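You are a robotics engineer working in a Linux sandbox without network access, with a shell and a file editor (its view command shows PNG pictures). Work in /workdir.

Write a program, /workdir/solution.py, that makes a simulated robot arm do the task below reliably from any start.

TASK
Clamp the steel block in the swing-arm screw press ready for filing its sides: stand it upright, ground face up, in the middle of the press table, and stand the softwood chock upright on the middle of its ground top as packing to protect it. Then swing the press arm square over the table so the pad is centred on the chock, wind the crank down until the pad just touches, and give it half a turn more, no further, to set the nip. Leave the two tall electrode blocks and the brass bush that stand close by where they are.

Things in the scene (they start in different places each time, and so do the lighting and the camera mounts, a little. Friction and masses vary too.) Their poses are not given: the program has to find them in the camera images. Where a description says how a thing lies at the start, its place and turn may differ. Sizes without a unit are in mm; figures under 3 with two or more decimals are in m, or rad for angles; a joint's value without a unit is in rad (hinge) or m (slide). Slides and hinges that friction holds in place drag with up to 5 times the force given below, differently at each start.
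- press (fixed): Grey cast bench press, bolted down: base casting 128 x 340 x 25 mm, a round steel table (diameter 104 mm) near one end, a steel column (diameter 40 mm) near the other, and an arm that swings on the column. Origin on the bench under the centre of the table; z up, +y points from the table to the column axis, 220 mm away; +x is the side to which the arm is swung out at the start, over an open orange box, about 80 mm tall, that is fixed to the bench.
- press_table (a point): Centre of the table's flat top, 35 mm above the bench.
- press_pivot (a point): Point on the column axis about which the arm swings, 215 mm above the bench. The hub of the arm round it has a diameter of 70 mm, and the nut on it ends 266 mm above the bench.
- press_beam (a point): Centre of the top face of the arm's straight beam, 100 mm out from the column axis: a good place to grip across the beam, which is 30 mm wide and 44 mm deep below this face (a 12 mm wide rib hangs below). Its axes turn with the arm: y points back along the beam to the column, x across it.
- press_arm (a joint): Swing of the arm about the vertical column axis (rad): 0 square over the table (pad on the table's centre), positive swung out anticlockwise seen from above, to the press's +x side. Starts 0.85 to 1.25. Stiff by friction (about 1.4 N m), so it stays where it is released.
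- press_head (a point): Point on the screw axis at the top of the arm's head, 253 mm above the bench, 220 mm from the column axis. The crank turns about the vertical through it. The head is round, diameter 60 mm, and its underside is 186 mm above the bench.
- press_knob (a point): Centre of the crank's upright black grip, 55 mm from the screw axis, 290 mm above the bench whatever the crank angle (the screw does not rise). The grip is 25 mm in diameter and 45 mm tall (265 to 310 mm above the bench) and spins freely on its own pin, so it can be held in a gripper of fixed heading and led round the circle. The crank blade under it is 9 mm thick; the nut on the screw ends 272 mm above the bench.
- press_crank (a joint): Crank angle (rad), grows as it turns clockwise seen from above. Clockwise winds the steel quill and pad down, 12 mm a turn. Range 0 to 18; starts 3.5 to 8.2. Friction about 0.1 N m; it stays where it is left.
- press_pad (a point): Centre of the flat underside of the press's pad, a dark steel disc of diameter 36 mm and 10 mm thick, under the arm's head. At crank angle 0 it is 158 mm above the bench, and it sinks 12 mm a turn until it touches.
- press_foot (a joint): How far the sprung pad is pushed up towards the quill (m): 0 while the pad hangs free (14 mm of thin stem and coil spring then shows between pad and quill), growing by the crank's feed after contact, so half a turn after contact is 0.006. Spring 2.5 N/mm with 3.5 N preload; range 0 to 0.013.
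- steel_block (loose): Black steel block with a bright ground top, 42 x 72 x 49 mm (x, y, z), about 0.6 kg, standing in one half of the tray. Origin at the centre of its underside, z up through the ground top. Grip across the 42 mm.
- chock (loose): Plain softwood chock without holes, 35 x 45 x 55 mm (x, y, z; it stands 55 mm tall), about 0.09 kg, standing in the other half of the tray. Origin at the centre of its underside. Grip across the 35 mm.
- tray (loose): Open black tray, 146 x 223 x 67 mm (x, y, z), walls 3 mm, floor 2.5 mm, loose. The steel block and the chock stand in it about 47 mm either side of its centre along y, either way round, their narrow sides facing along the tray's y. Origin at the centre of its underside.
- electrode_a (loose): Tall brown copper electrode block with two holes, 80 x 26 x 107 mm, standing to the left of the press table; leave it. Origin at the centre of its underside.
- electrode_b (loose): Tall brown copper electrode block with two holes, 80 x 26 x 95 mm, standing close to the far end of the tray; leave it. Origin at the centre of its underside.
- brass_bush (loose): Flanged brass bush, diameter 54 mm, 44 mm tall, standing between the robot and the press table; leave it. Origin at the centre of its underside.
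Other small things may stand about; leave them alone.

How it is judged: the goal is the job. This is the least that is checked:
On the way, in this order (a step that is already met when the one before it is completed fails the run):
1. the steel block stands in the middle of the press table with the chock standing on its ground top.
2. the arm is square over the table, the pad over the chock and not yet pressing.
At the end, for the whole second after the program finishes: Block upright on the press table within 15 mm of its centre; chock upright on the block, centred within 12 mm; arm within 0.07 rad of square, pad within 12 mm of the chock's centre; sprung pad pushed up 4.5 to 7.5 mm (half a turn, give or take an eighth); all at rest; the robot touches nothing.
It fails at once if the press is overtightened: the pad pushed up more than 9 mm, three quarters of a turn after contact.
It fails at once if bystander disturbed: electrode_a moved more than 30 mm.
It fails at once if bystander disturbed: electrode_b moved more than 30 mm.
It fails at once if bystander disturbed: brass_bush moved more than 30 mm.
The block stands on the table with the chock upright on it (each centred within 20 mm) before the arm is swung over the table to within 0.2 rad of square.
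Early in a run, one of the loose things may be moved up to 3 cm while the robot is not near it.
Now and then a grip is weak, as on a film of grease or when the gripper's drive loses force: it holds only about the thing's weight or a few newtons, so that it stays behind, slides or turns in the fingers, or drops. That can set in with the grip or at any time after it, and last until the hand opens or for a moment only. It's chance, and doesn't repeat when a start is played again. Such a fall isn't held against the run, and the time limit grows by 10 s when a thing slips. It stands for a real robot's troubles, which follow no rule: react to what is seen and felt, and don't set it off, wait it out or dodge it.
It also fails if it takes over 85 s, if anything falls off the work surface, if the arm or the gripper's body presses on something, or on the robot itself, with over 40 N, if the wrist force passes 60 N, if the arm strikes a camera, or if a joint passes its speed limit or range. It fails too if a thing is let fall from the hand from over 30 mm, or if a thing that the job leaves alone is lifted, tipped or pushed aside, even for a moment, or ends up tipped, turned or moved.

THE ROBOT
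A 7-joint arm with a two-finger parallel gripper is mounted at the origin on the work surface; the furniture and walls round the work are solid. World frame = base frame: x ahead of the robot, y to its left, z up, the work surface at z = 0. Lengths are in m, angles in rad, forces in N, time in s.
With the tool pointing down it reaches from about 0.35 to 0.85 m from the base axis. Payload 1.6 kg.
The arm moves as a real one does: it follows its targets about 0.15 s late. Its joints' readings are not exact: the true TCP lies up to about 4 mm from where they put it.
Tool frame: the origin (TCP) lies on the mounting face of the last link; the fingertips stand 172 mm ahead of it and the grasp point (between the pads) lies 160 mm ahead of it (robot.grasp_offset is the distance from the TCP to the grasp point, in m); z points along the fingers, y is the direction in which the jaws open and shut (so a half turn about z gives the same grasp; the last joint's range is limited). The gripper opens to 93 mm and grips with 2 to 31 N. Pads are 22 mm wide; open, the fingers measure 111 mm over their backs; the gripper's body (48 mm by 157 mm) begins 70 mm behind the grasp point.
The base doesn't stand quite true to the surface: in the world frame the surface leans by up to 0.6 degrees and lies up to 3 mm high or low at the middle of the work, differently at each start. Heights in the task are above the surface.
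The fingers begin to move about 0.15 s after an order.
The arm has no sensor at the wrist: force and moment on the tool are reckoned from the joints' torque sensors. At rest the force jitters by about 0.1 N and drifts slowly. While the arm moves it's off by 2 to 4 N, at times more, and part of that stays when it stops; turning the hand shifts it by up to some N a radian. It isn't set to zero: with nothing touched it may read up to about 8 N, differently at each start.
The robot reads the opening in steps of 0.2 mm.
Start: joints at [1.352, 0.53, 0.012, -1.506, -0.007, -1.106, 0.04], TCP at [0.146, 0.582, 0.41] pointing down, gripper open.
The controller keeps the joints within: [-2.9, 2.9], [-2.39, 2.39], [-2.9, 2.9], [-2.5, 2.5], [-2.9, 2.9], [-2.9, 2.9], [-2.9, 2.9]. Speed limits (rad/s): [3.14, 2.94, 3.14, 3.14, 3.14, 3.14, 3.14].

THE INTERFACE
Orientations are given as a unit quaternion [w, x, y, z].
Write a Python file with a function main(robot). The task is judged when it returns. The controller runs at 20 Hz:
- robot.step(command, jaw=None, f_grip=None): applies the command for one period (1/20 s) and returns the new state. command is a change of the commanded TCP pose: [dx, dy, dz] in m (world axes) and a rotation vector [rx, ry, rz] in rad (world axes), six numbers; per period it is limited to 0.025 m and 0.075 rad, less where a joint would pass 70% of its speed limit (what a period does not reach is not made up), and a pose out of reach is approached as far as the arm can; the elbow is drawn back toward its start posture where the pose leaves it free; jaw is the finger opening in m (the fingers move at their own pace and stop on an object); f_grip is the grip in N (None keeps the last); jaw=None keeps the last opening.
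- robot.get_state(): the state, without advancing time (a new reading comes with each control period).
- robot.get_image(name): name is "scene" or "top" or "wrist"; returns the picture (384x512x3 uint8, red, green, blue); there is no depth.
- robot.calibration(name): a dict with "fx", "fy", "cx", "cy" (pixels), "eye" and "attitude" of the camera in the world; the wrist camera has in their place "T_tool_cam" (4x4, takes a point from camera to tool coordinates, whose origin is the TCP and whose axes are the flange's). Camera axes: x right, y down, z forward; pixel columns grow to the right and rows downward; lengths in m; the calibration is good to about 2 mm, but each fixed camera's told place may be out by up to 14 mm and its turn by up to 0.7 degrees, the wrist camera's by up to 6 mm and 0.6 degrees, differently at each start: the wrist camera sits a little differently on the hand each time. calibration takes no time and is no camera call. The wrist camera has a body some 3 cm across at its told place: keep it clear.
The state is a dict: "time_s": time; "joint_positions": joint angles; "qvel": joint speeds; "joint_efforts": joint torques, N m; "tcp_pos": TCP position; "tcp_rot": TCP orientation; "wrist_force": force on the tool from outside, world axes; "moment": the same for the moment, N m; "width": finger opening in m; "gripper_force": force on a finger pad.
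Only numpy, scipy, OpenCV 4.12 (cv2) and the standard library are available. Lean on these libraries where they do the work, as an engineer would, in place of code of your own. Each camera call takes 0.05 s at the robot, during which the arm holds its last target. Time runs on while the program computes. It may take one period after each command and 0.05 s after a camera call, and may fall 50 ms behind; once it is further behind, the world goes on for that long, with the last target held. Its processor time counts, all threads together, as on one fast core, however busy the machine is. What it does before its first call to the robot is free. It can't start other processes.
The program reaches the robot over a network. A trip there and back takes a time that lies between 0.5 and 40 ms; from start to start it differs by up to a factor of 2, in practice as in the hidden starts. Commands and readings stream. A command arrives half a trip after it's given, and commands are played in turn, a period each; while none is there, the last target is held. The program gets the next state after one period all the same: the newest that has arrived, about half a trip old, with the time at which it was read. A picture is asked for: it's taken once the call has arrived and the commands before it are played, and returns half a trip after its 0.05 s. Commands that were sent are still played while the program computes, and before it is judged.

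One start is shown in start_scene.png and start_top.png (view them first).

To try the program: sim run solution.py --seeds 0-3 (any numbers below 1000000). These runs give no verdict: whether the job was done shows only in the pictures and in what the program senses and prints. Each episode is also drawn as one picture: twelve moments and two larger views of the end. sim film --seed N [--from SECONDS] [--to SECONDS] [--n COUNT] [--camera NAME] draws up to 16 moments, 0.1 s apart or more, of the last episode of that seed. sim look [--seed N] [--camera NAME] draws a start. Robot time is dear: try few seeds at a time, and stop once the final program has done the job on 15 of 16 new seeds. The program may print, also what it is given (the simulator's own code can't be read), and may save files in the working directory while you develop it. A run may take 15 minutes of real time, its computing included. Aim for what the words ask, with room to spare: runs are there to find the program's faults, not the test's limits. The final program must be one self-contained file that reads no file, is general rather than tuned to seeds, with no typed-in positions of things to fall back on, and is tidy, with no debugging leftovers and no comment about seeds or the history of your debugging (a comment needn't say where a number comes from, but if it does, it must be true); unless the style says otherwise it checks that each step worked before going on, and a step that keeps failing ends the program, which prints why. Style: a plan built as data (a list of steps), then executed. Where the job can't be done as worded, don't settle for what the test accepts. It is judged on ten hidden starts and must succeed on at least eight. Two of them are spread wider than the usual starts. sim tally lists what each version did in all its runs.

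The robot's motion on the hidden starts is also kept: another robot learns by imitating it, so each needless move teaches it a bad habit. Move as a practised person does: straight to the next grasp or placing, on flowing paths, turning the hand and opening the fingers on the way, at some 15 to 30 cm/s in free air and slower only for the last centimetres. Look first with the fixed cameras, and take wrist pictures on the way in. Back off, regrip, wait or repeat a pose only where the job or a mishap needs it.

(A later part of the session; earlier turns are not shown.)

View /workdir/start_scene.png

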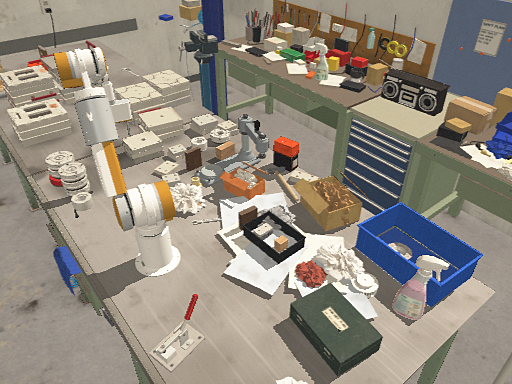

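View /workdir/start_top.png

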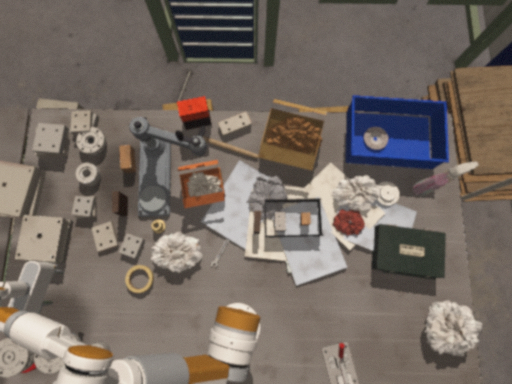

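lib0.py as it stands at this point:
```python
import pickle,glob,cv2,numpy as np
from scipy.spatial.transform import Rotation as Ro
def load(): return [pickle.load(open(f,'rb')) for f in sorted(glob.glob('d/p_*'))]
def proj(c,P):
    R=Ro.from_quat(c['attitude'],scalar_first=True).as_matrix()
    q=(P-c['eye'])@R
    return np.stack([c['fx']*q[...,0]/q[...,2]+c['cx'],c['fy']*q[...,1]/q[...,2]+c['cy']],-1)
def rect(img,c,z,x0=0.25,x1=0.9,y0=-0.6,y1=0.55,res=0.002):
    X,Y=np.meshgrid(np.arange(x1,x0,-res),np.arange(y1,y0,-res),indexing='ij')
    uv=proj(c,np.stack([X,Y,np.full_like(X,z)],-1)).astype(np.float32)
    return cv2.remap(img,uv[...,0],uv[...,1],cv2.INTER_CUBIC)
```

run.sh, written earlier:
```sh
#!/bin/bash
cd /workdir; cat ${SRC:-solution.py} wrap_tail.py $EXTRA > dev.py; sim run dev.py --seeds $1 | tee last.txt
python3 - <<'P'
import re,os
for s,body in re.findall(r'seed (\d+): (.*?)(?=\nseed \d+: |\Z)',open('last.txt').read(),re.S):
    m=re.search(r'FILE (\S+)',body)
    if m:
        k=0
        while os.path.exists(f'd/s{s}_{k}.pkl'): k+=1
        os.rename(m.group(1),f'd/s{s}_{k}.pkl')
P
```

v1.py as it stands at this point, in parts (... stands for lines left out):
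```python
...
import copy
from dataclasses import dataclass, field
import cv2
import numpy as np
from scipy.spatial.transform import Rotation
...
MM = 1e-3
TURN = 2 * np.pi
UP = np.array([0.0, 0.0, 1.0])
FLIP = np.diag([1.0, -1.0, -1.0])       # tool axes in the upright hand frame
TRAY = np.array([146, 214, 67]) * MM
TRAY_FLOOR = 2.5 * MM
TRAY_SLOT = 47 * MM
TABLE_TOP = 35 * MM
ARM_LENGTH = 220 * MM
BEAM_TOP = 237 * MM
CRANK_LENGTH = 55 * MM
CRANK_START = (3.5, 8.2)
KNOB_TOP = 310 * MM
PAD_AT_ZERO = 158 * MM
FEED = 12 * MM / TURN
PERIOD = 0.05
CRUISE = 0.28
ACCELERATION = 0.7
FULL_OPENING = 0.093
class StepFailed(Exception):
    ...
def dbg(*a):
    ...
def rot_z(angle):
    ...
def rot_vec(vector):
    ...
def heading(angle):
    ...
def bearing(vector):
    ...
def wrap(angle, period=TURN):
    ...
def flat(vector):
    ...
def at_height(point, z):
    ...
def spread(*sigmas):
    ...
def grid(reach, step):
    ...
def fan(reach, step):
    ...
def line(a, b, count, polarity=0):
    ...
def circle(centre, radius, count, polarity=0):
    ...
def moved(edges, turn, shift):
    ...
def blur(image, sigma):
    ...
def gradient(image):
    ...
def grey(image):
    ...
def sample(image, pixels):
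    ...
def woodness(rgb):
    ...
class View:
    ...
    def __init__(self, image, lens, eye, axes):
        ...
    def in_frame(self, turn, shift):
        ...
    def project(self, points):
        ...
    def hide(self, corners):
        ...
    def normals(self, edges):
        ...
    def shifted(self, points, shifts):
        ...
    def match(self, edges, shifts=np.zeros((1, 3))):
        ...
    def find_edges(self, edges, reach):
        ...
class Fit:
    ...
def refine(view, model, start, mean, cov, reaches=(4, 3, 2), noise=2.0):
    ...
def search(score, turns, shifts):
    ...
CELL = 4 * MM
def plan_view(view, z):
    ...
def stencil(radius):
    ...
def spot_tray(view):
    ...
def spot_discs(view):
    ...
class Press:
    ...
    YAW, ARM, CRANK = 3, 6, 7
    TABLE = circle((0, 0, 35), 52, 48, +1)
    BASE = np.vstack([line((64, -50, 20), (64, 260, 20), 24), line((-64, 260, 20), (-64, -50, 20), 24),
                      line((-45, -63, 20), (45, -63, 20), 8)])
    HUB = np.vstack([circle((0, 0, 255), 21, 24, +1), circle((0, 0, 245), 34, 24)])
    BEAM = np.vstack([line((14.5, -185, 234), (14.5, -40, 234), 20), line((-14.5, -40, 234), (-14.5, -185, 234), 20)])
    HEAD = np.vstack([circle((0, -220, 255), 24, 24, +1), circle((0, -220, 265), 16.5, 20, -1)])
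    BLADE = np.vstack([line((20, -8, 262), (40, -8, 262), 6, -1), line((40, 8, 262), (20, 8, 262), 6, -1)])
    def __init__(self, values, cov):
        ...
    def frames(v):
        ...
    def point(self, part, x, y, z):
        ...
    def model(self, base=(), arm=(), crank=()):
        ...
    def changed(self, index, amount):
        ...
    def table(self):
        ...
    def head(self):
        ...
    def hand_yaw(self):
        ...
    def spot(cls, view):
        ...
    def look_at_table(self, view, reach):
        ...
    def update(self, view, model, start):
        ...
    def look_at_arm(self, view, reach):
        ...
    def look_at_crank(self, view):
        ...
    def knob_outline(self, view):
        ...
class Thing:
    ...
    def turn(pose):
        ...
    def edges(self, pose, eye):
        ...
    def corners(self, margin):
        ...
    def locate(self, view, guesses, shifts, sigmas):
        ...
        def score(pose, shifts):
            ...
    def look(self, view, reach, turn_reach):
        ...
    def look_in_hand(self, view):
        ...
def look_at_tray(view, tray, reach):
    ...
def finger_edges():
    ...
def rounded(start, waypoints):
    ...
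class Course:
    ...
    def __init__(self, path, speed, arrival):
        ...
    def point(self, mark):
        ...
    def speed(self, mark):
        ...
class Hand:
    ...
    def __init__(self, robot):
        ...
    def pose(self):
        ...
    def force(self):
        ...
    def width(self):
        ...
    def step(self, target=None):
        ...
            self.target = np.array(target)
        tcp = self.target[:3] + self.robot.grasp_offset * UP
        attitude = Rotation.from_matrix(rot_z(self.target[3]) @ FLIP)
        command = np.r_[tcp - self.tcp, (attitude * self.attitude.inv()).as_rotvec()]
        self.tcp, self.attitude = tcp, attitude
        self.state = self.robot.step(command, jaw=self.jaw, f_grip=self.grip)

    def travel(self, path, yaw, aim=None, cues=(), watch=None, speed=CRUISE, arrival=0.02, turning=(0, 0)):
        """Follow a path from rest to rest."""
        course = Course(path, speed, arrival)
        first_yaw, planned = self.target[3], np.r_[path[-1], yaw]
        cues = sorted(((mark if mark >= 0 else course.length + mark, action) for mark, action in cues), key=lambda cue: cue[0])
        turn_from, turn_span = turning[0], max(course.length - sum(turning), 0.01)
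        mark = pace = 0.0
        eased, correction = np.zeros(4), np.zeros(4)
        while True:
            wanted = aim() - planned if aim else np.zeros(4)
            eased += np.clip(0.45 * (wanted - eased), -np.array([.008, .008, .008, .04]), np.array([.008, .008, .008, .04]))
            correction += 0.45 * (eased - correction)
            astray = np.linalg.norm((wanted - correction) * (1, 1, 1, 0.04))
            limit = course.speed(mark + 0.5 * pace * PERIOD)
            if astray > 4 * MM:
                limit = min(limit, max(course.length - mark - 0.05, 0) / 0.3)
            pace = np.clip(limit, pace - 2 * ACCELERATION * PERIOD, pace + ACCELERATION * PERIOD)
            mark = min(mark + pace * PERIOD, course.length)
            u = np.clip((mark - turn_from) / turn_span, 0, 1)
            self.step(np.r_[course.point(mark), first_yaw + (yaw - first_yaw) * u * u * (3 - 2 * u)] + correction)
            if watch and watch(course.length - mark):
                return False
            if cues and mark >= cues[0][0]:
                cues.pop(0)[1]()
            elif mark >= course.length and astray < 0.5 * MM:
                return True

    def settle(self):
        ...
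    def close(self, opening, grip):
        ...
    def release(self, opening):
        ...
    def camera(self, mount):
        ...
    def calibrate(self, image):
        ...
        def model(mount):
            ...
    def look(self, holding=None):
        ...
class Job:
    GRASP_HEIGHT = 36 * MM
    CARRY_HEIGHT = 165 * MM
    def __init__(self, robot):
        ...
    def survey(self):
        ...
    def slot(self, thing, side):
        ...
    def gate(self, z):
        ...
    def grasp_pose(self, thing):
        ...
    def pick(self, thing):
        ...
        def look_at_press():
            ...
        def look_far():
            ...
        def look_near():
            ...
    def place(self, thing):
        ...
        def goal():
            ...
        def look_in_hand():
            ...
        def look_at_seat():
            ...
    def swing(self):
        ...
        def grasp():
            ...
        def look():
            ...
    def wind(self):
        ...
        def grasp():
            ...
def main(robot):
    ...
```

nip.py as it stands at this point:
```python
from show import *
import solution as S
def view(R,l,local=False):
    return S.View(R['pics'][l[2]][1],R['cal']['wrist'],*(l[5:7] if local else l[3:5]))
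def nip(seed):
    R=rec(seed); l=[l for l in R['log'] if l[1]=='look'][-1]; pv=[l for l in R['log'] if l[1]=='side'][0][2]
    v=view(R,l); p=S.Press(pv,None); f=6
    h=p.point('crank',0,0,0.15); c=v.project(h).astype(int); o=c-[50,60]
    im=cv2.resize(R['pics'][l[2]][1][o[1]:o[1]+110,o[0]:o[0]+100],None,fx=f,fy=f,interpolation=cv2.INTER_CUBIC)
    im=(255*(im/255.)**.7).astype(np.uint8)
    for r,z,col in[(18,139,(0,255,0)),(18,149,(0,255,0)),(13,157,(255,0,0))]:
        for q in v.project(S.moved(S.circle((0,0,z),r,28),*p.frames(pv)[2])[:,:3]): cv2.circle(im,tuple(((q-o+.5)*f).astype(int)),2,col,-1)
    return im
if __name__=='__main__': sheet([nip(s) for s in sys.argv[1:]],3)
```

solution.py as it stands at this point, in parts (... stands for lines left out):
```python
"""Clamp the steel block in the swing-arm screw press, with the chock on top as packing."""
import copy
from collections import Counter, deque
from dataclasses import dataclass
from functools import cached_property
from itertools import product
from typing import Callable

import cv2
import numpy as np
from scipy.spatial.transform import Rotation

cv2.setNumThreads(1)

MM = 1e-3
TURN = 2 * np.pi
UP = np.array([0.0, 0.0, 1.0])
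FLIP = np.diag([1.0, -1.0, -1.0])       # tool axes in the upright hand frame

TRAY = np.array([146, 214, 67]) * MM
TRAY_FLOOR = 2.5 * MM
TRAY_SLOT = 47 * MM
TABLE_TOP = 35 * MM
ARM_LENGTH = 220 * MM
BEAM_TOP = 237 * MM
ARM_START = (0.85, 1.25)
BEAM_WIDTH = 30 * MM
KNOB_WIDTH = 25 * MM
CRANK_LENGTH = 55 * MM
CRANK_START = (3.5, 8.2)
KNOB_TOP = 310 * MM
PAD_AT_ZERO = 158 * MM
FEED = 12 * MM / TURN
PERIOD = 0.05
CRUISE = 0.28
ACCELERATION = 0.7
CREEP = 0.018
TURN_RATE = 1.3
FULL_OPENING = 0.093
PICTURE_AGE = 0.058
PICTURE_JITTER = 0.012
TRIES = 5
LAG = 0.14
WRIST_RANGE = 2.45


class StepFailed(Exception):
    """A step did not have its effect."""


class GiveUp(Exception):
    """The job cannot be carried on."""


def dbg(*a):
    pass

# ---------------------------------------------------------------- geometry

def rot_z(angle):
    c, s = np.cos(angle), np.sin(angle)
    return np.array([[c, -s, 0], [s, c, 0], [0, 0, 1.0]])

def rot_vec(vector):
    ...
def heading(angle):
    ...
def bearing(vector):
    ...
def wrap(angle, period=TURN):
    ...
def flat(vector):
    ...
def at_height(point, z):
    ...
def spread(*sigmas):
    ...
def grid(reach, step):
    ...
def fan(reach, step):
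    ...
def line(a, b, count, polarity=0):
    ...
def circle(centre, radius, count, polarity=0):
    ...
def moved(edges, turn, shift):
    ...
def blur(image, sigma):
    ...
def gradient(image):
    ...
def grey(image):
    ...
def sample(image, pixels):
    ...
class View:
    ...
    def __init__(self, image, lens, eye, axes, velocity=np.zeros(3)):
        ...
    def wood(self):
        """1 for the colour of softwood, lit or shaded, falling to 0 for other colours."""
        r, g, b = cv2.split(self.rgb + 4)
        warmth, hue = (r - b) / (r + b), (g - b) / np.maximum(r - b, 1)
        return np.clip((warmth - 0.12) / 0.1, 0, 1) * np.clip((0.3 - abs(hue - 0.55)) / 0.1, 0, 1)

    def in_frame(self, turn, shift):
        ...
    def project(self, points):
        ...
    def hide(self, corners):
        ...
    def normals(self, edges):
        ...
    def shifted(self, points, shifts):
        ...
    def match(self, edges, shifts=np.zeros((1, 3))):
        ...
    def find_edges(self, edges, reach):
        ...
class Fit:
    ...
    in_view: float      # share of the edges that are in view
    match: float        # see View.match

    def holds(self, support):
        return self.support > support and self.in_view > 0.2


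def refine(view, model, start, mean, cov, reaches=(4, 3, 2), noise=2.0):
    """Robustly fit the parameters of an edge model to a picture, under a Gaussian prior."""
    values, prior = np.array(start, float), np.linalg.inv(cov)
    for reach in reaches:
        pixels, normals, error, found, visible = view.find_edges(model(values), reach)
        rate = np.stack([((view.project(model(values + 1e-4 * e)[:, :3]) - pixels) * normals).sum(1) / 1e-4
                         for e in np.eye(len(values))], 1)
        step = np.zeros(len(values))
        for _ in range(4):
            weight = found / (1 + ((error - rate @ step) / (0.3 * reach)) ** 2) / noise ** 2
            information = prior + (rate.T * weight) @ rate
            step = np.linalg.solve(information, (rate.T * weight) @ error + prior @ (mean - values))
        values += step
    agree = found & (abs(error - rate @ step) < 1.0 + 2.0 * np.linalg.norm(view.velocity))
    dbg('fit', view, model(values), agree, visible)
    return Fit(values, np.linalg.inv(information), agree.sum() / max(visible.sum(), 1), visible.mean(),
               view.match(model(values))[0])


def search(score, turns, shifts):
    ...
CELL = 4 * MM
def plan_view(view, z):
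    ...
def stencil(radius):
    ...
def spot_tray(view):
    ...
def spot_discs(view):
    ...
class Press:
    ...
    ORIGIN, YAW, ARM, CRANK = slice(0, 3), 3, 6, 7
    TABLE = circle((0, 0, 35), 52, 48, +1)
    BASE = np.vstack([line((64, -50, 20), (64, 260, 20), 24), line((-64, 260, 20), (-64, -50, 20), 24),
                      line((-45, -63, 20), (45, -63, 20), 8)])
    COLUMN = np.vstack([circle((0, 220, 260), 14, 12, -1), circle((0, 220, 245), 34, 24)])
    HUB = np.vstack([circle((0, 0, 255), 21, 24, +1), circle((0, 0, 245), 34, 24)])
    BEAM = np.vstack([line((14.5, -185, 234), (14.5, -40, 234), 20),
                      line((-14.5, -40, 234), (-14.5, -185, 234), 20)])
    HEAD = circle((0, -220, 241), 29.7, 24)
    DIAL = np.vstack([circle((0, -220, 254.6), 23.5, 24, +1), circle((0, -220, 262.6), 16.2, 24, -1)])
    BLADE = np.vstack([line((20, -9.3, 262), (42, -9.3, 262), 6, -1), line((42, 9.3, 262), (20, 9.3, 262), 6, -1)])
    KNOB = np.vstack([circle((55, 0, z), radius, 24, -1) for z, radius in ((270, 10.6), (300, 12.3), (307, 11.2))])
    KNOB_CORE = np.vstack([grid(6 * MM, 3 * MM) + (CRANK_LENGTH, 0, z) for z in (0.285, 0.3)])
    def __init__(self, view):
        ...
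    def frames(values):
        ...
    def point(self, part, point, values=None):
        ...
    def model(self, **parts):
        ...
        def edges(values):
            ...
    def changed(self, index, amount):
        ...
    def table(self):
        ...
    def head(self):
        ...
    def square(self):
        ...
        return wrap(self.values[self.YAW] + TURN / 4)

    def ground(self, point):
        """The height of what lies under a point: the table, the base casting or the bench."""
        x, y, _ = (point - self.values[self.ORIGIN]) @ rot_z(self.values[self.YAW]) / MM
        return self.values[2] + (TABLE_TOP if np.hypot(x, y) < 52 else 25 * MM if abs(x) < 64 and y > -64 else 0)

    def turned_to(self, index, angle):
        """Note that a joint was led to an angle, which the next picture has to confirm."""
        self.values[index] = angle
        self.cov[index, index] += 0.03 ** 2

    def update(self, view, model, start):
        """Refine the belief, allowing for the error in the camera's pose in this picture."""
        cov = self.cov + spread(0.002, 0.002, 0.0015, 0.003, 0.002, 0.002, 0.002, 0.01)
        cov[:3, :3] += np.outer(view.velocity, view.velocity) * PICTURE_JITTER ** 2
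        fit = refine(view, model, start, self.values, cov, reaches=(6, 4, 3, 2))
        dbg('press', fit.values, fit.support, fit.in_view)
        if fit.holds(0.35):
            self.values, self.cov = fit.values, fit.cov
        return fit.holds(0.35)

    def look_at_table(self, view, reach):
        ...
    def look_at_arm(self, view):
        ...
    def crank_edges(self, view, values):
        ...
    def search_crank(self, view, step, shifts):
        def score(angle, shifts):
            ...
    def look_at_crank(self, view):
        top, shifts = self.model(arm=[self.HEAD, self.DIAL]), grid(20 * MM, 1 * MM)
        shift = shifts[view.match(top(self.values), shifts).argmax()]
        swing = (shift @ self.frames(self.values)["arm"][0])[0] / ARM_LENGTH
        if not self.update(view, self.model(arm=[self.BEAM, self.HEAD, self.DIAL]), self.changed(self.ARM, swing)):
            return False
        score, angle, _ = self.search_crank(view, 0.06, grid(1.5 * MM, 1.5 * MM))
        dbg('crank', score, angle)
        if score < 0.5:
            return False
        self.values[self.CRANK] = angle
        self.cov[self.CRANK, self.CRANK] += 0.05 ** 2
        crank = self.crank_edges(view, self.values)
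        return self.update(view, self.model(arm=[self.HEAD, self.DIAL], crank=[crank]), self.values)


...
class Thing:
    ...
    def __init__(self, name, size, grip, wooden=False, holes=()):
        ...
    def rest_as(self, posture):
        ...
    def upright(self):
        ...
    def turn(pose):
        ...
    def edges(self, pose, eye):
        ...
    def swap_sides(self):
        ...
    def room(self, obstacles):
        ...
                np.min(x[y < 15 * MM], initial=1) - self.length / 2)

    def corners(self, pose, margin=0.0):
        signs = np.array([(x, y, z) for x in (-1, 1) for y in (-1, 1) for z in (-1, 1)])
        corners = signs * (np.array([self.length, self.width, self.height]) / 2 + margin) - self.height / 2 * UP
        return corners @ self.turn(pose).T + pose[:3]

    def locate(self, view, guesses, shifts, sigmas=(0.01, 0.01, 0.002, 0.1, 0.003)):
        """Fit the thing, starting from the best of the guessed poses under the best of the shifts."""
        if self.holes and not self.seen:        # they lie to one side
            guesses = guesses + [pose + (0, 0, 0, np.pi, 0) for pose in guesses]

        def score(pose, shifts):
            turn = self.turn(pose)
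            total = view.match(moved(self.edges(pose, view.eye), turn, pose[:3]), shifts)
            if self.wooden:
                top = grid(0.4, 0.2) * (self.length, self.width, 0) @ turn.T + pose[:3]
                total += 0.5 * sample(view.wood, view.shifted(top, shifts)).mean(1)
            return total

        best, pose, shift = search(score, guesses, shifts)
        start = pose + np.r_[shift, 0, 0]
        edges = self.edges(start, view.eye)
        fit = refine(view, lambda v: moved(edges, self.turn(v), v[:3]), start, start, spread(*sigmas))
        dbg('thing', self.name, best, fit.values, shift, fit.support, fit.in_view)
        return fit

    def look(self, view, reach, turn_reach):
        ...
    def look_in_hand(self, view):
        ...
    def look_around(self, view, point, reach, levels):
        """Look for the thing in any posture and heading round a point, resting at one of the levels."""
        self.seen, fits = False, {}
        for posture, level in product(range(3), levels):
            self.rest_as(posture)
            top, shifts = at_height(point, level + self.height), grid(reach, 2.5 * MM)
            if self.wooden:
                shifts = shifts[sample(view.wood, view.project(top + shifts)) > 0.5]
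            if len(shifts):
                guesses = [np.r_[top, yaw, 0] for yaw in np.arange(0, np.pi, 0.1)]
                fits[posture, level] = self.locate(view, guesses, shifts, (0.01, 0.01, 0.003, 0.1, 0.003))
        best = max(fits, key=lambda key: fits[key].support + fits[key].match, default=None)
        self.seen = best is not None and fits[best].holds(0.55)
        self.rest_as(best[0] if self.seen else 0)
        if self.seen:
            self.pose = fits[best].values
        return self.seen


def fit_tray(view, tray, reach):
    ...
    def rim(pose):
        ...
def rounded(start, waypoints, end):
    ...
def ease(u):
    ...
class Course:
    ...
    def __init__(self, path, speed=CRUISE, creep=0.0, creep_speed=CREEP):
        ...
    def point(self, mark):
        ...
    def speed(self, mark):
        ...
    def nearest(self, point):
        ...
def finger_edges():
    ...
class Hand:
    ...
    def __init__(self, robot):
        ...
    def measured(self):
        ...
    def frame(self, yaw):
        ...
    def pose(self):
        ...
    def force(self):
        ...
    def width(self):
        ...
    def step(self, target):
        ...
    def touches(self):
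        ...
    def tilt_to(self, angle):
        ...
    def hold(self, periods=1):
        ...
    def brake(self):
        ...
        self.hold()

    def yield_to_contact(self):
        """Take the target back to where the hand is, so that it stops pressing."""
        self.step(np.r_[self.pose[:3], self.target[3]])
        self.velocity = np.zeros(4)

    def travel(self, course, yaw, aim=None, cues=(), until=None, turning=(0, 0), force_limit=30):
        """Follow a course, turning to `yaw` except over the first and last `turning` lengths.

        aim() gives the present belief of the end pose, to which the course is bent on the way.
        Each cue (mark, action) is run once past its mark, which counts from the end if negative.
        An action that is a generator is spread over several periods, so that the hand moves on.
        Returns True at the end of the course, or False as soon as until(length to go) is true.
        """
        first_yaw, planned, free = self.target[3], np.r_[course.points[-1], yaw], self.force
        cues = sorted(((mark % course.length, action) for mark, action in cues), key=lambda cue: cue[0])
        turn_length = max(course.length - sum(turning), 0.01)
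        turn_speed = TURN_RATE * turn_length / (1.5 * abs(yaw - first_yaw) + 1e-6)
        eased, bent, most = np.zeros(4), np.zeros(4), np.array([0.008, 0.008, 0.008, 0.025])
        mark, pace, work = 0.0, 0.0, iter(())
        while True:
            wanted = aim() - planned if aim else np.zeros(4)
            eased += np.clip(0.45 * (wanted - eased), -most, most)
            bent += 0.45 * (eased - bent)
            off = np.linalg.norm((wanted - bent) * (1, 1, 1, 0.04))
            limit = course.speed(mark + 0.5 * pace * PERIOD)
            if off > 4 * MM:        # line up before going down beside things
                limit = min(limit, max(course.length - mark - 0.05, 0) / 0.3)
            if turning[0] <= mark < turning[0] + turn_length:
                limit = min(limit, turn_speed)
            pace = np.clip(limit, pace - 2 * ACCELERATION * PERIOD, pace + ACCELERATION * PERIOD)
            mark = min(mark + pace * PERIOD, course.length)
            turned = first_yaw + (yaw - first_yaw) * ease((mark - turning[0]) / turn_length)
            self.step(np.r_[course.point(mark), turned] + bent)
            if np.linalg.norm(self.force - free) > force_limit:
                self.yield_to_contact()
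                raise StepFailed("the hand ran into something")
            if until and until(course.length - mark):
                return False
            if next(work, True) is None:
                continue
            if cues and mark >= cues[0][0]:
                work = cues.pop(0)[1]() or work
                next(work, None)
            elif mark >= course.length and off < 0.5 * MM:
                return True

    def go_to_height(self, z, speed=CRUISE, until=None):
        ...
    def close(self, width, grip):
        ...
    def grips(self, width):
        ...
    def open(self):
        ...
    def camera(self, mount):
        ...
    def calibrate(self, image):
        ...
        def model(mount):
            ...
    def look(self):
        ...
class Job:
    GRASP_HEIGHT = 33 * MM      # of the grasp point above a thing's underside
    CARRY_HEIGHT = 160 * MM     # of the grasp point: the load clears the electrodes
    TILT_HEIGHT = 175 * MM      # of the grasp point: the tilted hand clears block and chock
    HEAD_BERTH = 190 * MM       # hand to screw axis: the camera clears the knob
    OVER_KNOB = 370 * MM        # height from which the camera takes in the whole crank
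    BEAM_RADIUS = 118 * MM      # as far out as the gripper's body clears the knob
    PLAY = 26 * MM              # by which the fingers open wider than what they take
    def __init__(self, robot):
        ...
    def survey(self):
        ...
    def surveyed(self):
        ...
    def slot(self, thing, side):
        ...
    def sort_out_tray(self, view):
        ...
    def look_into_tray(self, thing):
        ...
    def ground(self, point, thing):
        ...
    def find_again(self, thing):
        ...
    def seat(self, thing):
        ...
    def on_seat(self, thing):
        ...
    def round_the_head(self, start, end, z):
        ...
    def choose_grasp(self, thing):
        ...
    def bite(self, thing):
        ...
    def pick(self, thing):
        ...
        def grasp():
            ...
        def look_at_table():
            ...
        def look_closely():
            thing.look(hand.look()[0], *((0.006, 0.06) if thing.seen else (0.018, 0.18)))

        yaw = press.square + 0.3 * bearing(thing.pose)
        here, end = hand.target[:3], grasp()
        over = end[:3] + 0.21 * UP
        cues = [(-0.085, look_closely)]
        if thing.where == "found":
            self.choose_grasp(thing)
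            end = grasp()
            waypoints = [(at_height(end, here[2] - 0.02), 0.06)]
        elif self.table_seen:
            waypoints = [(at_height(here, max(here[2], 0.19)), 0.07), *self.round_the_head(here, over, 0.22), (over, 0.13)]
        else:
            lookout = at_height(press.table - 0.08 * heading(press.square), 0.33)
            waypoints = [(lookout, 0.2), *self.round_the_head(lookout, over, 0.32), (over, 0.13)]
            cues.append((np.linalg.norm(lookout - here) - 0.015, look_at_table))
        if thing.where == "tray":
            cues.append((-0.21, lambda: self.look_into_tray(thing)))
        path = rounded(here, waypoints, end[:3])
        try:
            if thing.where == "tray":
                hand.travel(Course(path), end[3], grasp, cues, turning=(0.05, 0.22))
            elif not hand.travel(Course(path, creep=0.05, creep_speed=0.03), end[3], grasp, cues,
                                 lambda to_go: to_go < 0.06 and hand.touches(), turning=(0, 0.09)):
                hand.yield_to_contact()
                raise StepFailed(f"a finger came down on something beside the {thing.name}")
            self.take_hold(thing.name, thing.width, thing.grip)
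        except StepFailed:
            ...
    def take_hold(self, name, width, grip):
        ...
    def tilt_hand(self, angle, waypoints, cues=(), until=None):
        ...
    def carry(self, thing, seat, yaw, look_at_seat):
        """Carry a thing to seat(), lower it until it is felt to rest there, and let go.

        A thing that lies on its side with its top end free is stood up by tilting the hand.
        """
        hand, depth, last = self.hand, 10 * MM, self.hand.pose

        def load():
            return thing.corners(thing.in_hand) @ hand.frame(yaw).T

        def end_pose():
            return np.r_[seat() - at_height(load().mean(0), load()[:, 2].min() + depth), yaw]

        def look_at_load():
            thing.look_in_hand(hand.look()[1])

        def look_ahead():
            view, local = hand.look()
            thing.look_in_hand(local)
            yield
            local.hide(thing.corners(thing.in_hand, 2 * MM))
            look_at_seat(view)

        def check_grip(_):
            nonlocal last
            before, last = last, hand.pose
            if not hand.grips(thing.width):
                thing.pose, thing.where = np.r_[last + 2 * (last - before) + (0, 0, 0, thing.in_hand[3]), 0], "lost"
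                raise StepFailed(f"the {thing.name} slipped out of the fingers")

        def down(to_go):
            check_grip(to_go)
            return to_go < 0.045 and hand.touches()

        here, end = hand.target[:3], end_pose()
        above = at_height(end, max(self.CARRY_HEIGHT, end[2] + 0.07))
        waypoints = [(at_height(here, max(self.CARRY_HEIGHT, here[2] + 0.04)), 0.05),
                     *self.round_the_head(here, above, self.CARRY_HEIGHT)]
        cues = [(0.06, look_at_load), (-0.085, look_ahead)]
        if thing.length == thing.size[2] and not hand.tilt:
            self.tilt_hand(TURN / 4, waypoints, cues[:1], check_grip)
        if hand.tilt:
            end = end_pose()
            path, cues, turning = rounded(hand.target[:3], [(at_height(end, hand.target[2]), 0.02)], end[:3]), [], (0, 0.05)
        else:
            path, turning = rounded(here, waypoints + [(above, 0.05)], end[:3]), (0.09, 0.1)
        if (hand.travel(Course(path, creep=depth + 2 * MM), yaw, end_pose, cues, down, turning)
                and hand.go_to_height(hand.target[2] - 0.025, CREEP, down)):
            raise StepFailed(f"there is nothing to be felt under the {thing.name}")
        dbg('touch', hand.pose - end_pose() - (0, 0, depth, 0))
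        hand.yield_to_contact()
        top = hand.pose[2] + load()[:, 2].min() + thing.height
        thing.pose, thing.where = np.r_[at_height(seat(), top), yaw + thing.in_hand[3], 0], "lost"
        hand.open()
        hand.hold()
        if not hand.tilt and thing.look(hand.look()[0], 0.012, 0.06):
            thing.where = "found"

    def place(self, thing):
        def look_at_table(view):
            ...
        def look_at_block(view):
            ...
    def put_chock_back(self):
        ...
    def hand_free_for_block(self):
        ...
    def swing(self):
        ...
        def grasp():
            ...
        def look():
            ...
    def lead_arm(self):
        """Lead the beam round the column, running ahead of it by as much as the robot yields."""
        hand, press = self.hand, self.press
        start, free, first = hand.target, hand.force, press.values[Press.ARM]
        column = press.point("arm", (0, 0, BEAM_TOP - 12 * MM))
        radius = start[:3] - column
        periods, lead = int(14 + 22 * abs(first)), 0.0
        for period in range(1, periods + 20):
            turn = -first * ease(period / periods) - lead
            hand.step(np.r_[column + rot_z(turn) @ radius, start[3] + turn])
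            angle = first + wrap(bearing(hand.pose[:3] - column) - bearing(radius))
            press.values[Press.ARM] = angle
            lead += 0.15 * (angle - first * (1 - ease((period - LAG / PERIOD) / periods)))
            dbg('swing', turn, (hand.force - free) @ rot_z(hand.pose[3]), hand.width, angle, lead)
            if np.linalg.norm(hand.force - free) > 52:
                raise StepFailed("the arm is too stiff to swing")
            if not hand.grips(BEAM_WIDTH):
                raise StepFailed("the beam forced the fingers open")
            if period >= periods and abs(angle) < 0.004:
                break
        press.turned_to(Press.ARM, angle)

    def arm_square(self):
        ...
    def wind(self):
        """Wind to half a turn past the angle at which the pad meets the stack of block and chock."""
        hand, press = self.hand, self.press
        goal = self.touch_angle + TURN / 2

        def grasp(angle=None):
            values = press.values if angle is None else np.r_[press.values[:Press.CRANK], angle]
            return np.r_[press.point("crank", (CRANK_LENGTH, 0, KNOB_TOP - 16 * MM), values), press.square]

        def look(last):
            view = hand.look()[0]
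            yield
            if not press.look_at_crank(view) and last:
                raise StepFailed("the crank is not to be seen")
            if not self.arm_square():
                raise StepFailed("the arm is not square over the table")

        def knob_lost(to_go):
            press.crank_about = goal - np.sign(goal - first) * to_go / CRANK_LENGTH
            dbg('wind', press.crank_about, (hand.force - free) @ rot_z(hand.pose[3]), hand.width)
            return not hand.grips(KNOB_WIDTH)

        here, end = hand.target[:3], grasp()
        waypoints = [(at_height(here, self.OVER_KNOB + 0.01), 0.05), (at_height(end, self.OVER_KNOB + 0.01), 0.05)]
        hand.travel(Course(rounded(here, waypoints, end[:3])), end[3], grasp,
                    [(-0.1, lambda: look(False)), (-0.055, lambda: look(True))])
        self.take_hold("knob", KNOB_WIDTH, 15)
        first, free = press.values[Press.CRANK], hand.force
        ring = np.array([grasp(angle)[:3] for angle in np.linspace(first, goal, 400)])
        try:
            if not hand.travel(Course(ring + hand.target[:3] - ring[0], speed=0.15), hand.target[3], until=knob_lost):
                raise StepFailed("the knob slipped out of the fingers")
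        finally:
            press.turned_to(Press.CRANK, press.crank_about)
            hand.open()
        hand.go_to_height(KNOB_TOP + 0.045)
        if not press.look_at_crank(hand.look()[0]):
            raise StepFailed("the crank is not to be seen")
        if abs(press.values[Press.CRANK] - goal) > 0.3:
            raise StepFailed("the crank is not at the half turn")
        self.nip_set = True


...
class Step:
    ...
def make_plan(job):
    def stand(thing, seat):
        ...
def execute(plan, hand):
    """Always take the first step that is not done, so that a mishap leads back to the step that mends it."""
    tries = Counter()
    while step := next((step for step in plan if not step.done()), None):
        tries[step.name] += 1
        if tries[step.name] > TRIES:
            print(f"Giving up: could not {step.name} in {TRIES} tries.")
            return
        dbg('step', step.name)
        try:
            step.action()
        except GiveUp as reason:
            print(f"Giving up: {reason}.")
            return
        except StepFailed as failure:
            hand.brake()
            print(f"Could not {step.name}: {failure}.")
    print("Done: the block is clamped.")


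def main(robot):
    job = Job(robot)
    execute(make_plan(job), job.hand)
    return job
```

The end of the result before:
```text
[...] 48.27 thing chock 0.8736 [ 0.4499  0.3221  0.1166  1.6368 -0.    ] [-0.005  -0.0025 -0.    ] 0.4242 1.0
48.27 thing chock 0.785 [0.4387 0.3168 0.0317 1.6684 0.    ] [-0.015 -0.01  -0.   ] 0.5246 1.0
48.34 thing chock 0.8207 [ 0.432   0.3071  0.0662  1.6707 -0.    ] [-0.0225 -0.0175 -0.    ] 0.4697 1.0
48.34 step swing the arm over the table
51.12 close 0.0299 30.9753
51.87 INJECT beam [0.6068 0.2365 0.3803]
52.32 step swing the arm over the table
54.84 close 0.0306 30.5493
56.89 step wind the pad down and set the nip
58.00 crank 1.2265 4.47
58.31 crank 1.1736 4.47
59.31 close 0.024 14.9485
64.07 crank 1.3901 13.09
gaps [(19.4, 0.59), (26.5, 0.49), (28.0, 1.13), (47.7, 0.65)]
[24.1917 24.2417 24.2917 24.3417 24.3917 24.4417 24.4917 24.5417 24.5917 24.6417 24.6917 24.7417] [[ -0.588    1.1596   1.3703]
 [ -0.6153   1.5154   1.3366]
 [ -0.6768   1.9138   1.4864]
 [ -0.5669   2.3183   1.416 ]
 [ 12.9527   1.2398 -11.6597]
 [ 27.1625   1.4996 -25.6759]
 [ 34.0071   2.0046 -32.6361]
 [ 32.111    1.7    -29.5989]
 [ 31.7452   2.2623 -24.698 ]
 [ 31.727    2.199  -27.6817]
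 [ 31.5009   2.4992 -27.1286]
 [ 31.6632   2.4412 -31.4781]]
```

```bash
cd /workdir; python3 - <<'E'
from nip import *
def st(px):
    r,g,b=(px.reshape(-1,3).astype(float)+4).T; w=(r-b)/(r+b); h=(g-b)/np.maximum(r-b,1)
    return 'warm %s hue %s'%(np.percentile(w,[5,50,95]).round(2),np.percentile(h,[5,50,95]).round(2))
for s in ['0_0','1_0','2_0','3_0','4_0',5,6,7,8,9,10,11,12,13]:
    R=rec(s); im=cv2.GaussianBlur(R['pics'][10][1],(0,0),.7); o=cv2.GaussianBlur(R['pics'][6][1],(0,0),.7)[:130,440:].reshape(-1,3).astype(float)
    o=o[(o[:,0]-o[:,2])/(o[:,0]+o[:,2]+8)>.3]
    print(s,'chock',st(im[215:340,215:280]),'| orange',st(o) if len(o) else '')
E
```

```text
0_0 chock warm [0.19 0.2  0.22] hue [0.49 0.51 0.53] | orange warm [0.38 0.41 0.42] hue [0.37 0.38 0.39]
1_0 chock warm [0.22 0.25 0.28] hue [0.47 0.49 0.52] | orange warm [0.36 0.43 0.44] hue [0.36 0.36 0.39]
2_0 chock warm [0.22 0.24 0.26] hue [0.48 0.5  0.51] | orange 
3_0 chock warm [0.19 0.21 0.23] hue [0.48 0.51 0.54] | orange warm [0.34 0.38 0.4 ] hue [0.38 0.39 0.4 ]
4_0 chock warm [0.18 0.22 0.25] hue [0.47 0.5  0.51] | orange warm [0.31 0.32 0.33] hue [0.34 0.36 0.37]
5 chock warm [0.22 0.24 0.26] hue [0.48 0.5  0.52] | orange warm [0.35 0.39 0.44] hue [0.36 0.38 0.5 ]
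6 chock warm [0.2  0.23 0.25] hue [0.49 0.51 0.54] | orange warm [0.38 0.42 0.43] hue [0.37 0.38 0.41]
7 chock warm [0.2  0.22 0.25] hue [0.46 0.49 0.52] | orange warm [0.35 0.38 0.43] hue [0.36 0.38 0.4 ]
8 chock warm [0.23 0.25 0.27] hue [0.45 0.47 0.49] | orange warm [0.35 0.41 0.45] hue [0.34 0.37 0.44]
9 chock warm [0.14 0.23 0.25] hue [0.47 0.5  0.52] | orange warm [0.35 0.4  0.43] hue [0.36 0.38 0.4 ]
10 chock warm [0.22 0.24 0.26] hue [0.49 0.5  0.52] | orange warm [0.32 0.43 0.44] hue [0.37 0.38 0.39]
11 chock warm [0.23 0.24 0.26] hue [0.46 0.48 0.49] | orange warm [0.34 0.41 0.42] hue [0.36 0.37 0.38]
12 chock warm [0.19 0.21 0.24] hue [0.48 0.5  0.53] | orange warm [0.35 0.37 0.42] hue [0.37 0.39 0.4 ]
13 chock warm [0.18 0.21 0.22] hue [0.48 0.5  0.52] | orange warm [0.34 0.36 0.4 ] hue [0.37 0.38 0.39]
```

```bash
cd /workdir; cp solution.py src.py; python3 - <<'E'
s=open('src.py').read()
def rep(a,b):
    global s
    assert s.count(a)==1,a
    s=s.replace(a,b)
def between(a,b,new):
    global s
    i=s.index(a); j=s.index(b,i); s=s[:i]+new+s[j:]
between('"""Clamp the steel','import copy','''"""Clamp the steel block in the swing-arm screw press, with the chock on top as packing.

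The overhead camera gives the rough places of the press and the tray. Wrist pictures taken on the
way in are matched to edge models of the parts, and bend each path to where its goal really is.
Block and chock are set down by feel. The pad's spring is too soft to be felt at the crank, so the
angle at which the pad touches is worked out from the screw's feed and the height of the stack.

Lengths are in m and angles in rad, except in the edge models, which are given in mm.
"""
''')
between("TRAY = np.array","class StepFailed",'''TRAY = np.array([146, 214, 67]) * MM    # over the walls
TRAY_FLOOR = 2.5 * MM
TRAY_SLOT = 47 * MM
TABLE_TOP = 35 * MM
ARM_LENGTH = 220 * MM
ARM_START = (0.85, 1.25)
BEAM_TOP = 237 * MM
BEAM_WIDTH = 30 * MM
CRANK_LENGTH = 55 * MM                  # at angle 0 the crank points along the arm's x axis
CRANK_START = (3.5, 8.2)
KNOB_TOP = 310 * MM
KNOB_WIDTH = 25 * MM
PAD_AT_ZERO = 158 * MM
FEED = 12 * MM / TURN

PERIOD = 0.05
LAG = 0.14                              # s by which the robot follows its targets
CRUISE = 0.28                           # m/s
CREEP = 0.018                           # m/s
ACCELERATION = 0.7                      # m/s^2
TURN_RATE = 1.3                         # rad/s
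WRIST_RANGE = 2.5                       # of the hand's heading, either side of the arm's bearing
FULL_OPENING = 93 * MM
PICTURE_AGE = 0.058                     # s from the exposure to the state that comes with the picture
PICTURE_JITTER = 0.012                  # s
TRIES = 5


''')
rep("""def dbg(*a):
    pass

""","""def dbg(*a): pass
""")
rep("np.clip((warmth - 0.12) / 0.1, 0, 1) * np.clip((0.3 - abs(hue - 0.55)) / 0.1, 0, 1)","np.clip((warmth - 0.1) / 0.08, 0, 1) * np.clip((0.15 - abs(hue - 0.55)) / 0.05, 0, 1)")
rep("def refine(view, model, start, mean, cov, reaches=(4, 3, 2), noise=2.0):","def refine(view, model, start, mean, cov, reaches=(4, 3, 2), noise=2.0):")
rep("sigmas=(0.01, 0.01, 0.002, 0.1, 0.003)):","sigmas=(0.01, 0.01, 0.002, 0.1, 0.003), reaches=(4, 3, 2)):")
rep("start, start, spread(*sigmas))","start, start, spread(*sigmas), reaches)")
rep("self.locate(view, guesses, shifts, (0.01, 0.01, 0.003, 0.1, 0.003))","self.locate(view, guesses, shifts, reaches=(6, 4, 3, 2))")
rep("np.array([0.008, 0.008, 0.008, 0.025])","np.array([0.008, 0.008, 0.008, 0.045])")
rep("max(course.length - mark - 0.05, 0) / 0.3)","max(course.length - mark - min(0.04 + 3 * off, 0.11), 0) / 0.3)")
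rep("turning=(0, 0), force_limit=30):","turning=(0, 0)):"); rep("> force_limit:","> 30:")
rep("""            thing.look(hand.look()[0], *((0.006, 0.06) if thing.seen else (0.018, 0.18)))

        yaw = press.square + 0.3 * bearing(thing.pose)
""","""            sighted = thing.look(hand.look()[0], *((0.009, 0.06) if thing.seen else (0.018, 0.18)))
            if thing.where == "found" and thing.seen and not sighted:
                raise StepFailed(f"from close by, that is not the {thing.name}")

        yaw = hand.target[3] if thing.where == "found" else (press.square + bearing(thing.pose)) / 2
""")
rep("""        finally:
            hand.yield_to_contact()
            hand.open()
""","""        finally:
            press.doubt(Press.ARM)
            hand.yield_to_contact()
            hand.open()
""")
rep("""                break
        press.turned_to(Press.ARM, angle)
""","""                break
""")
between("    def turned_to(","    def update(",'''    def doubt(self, joint):
        """Leave a joint's angle for the next picture to settle."""
        self.cov[joint, joint] += 0.05 ** 2

''')
rep("        self.cov[self.CRANK, self.CRANK] += 0.05 ** 2\n","        self.doubt(self.CRANK)\n")
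rep("            press.turned_to(Press.CRANK, press.crank_about)\n","            press.values[Press.CRANK] = press.crank_about\n")
rep("""        self.nip_set = True
""","""        if abs(press.values[Press.ARM]) > 0.05:
            raise GiveUp("the arm swung off square while the pad was wound down")
        self.nip_set = True

    def summary(self):
        press, block, chock = self.press, self.block.pose[:3], self.chock.pose[:3]
        return (f"the block stands {flat(block - press.table) / MM:.1f} mm and the chock "
                f"{flat(chock - block) / MM:.1f} mm off centre, the arm is {press.values[Press.ARM]:.3f} rad from "
                f"square, and the crank is {(press.values[Press.CRANK] - self.touch_angle) / TURN:.2f} turns past contact")
""")
rep('''that mends it."""''','''that mends it.

    Returns True once all steps are done.
    """''')
rep('''tries.")
            return
''','''tries.")
            return False
''')
rep('''{reason}.")
            return
''','''{reason}.")
            return False
''')
rep('''    print("Done: the block is clamped.")
''','''    return True
''')
rep('''    execute(make_plan(job), job.hand)
    return job
''','''    if execute(make_plan(job), job.hand):
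        print(f"Done: {job.summary()}.")
    return job  # dbg
''')
open('src.py','w').write(s)
E
sed -i 's/SRC:-solution.py/SRC:-src.py/' run.sh; sed -i 's/import solution as S/import src as S/' nip.py
python3 - <<'E'
from lib0 import *
import src as S
S.dbg=lambda *a: print({k:round(float(v),2) for k,v in a[1].items()},end=' ') if a[0]=='wood' else None
for d in load():
    class RB:
        grasp_offset=.16
        def get_state(s): return d['s']
        def calibration(s,n): return d['c'+n]
        def get_image(s,n): return d[n]
    S.Job(RB()).survey()
E
cat > force.py <<'E'

# force the crosswise grasp, and a block that is off centre when the chock arrives
_room=Thing.room
def _r2(s,o):
    a,b=_room(s,o); return (0.016,b) if s.length>s.width else (a,b)
Thing.room=_r2
_carry=Job.carry; _once=[1]
def _c2(job,thing,seat,yaw,look):
    if thing is job.block and _once:
        _once.pop(); _carry(job,thing,lambda: seat()+np.array([.012,.012,0]),yaw,look); thing.pose[:2]-=.012
    else: _carry(job,thing,seat,yaw,look)
Job.carry=_c2
E
EXTRA=force.py ./run.sh 14;  python3 show.py 14 wind,look,swing,press,mount,wood,tray,thing
```

View /workdir/a.png

```text
{1: 0.0, -1: 0.34} {1: 0.0, -1: 0.39} {1: 0.27, -1: 0.0} {1: 0.27, -1: 0.0} {1: 0.29, -1: 0.0} {1: 0.0, -1: 0.3} {1: 0.15, -1: 0.0} {1: 0.0, -1: 0.29} {1: 0.0, -1: 0.34} {1: 0.0, -1: 0.28} {1: 0.0, -1: 0.3} {1: 0.0, -1: 0.27} {1: 0.22, -1: 0.0} {1: 0.25, -1: 0.0} {1: 0.25, -1: 0.0} {1: 0.26, -1: 0.0} {1: 0.27, -1: 0.0} {1: 0.35, -1: 0.03} {1: 0.25, -1: 0.0} {1: 0.24, -1: 0.0} {1: 0.28, -1: 0.0} {1: 0.0, -1: 0.22} seed 14: ran (80.27 s, 1.71 s of it while the program computed)
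  peaks (forces smoothed over 0.04 s; joint_speed as a share of its limit): {'wrist_N': 52.52, 'joint_speed': 0.41}
  printed:
    FILE d/r_21428594243.pkl
    Could not stand the chock on the block: the block is no longer in the middle of the table.
    Could not pick up the chock: the hand ran into something.
    Could not find the chock again: the hand ran into something.
    Done: the block stands 3.6 mm and the chock 1.8 mm off centre, the arm is -0.008 rad from square, and the crank is 0.50 turns past contact.
seed 14 drawn, picture: /workdir/pics/film_43_14.png
1 run
0.00 step find the press and the tray
0.43 survey [ 0.474  0.368  0.    -1.4    0.     0.     1.155  7.93 ] [ 0.43   -0.28    0.      2.1817] 1
0.43 step pick up the block
4.11 room 0.016 0.0316
7.07 close 0.0718 30.9946
7.07 step stand the block on the table
13.85 touch [0.0002 0.0004 0.0002 0.    ]
14.26 step pick up the chock
18.02 room 0.016 0.0443
20.94 close 0.045 14.9945
20.94 step stand the chock on the block
26.92 step put the chock back to free the hand
32.60 touch [ 0.0002  0.0002 -0.0311  0.0001]
33.01 step find the block again
38.00 step pick up the block
38.00 room 0.016 0.964
42.92 close 0.0718 30.9988
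42.92 step stand the block on the table
47.29 touch [ 0.0002  0.0004  0.0005 -0.0001]
47.71 step pick up the chock
50.72 room 0.0463 0.0314
51.98 step find the chock again
52.12 step find the chock again
53.82 step pick up the chock
53.82 room 0.016 0.045
60.08 close 0.045 14.9979
60.08 step stand the chock on the block
66.76 touch [ 0.0004  0.0003  0.0011 -0.0003]
67.17 step swing the arm over the table
70.30 close 0.0299 30.9805
72.60 step wind the pad down and set the nip
73.97 crank 1.2384 7.83
74.28 crank 1.1268 7.83
75.28 close 0.0242 15.0002
78.84 crank 1.0662 13.09
gaps [(36.8, 1.29), (53.6, 0.29)]
```

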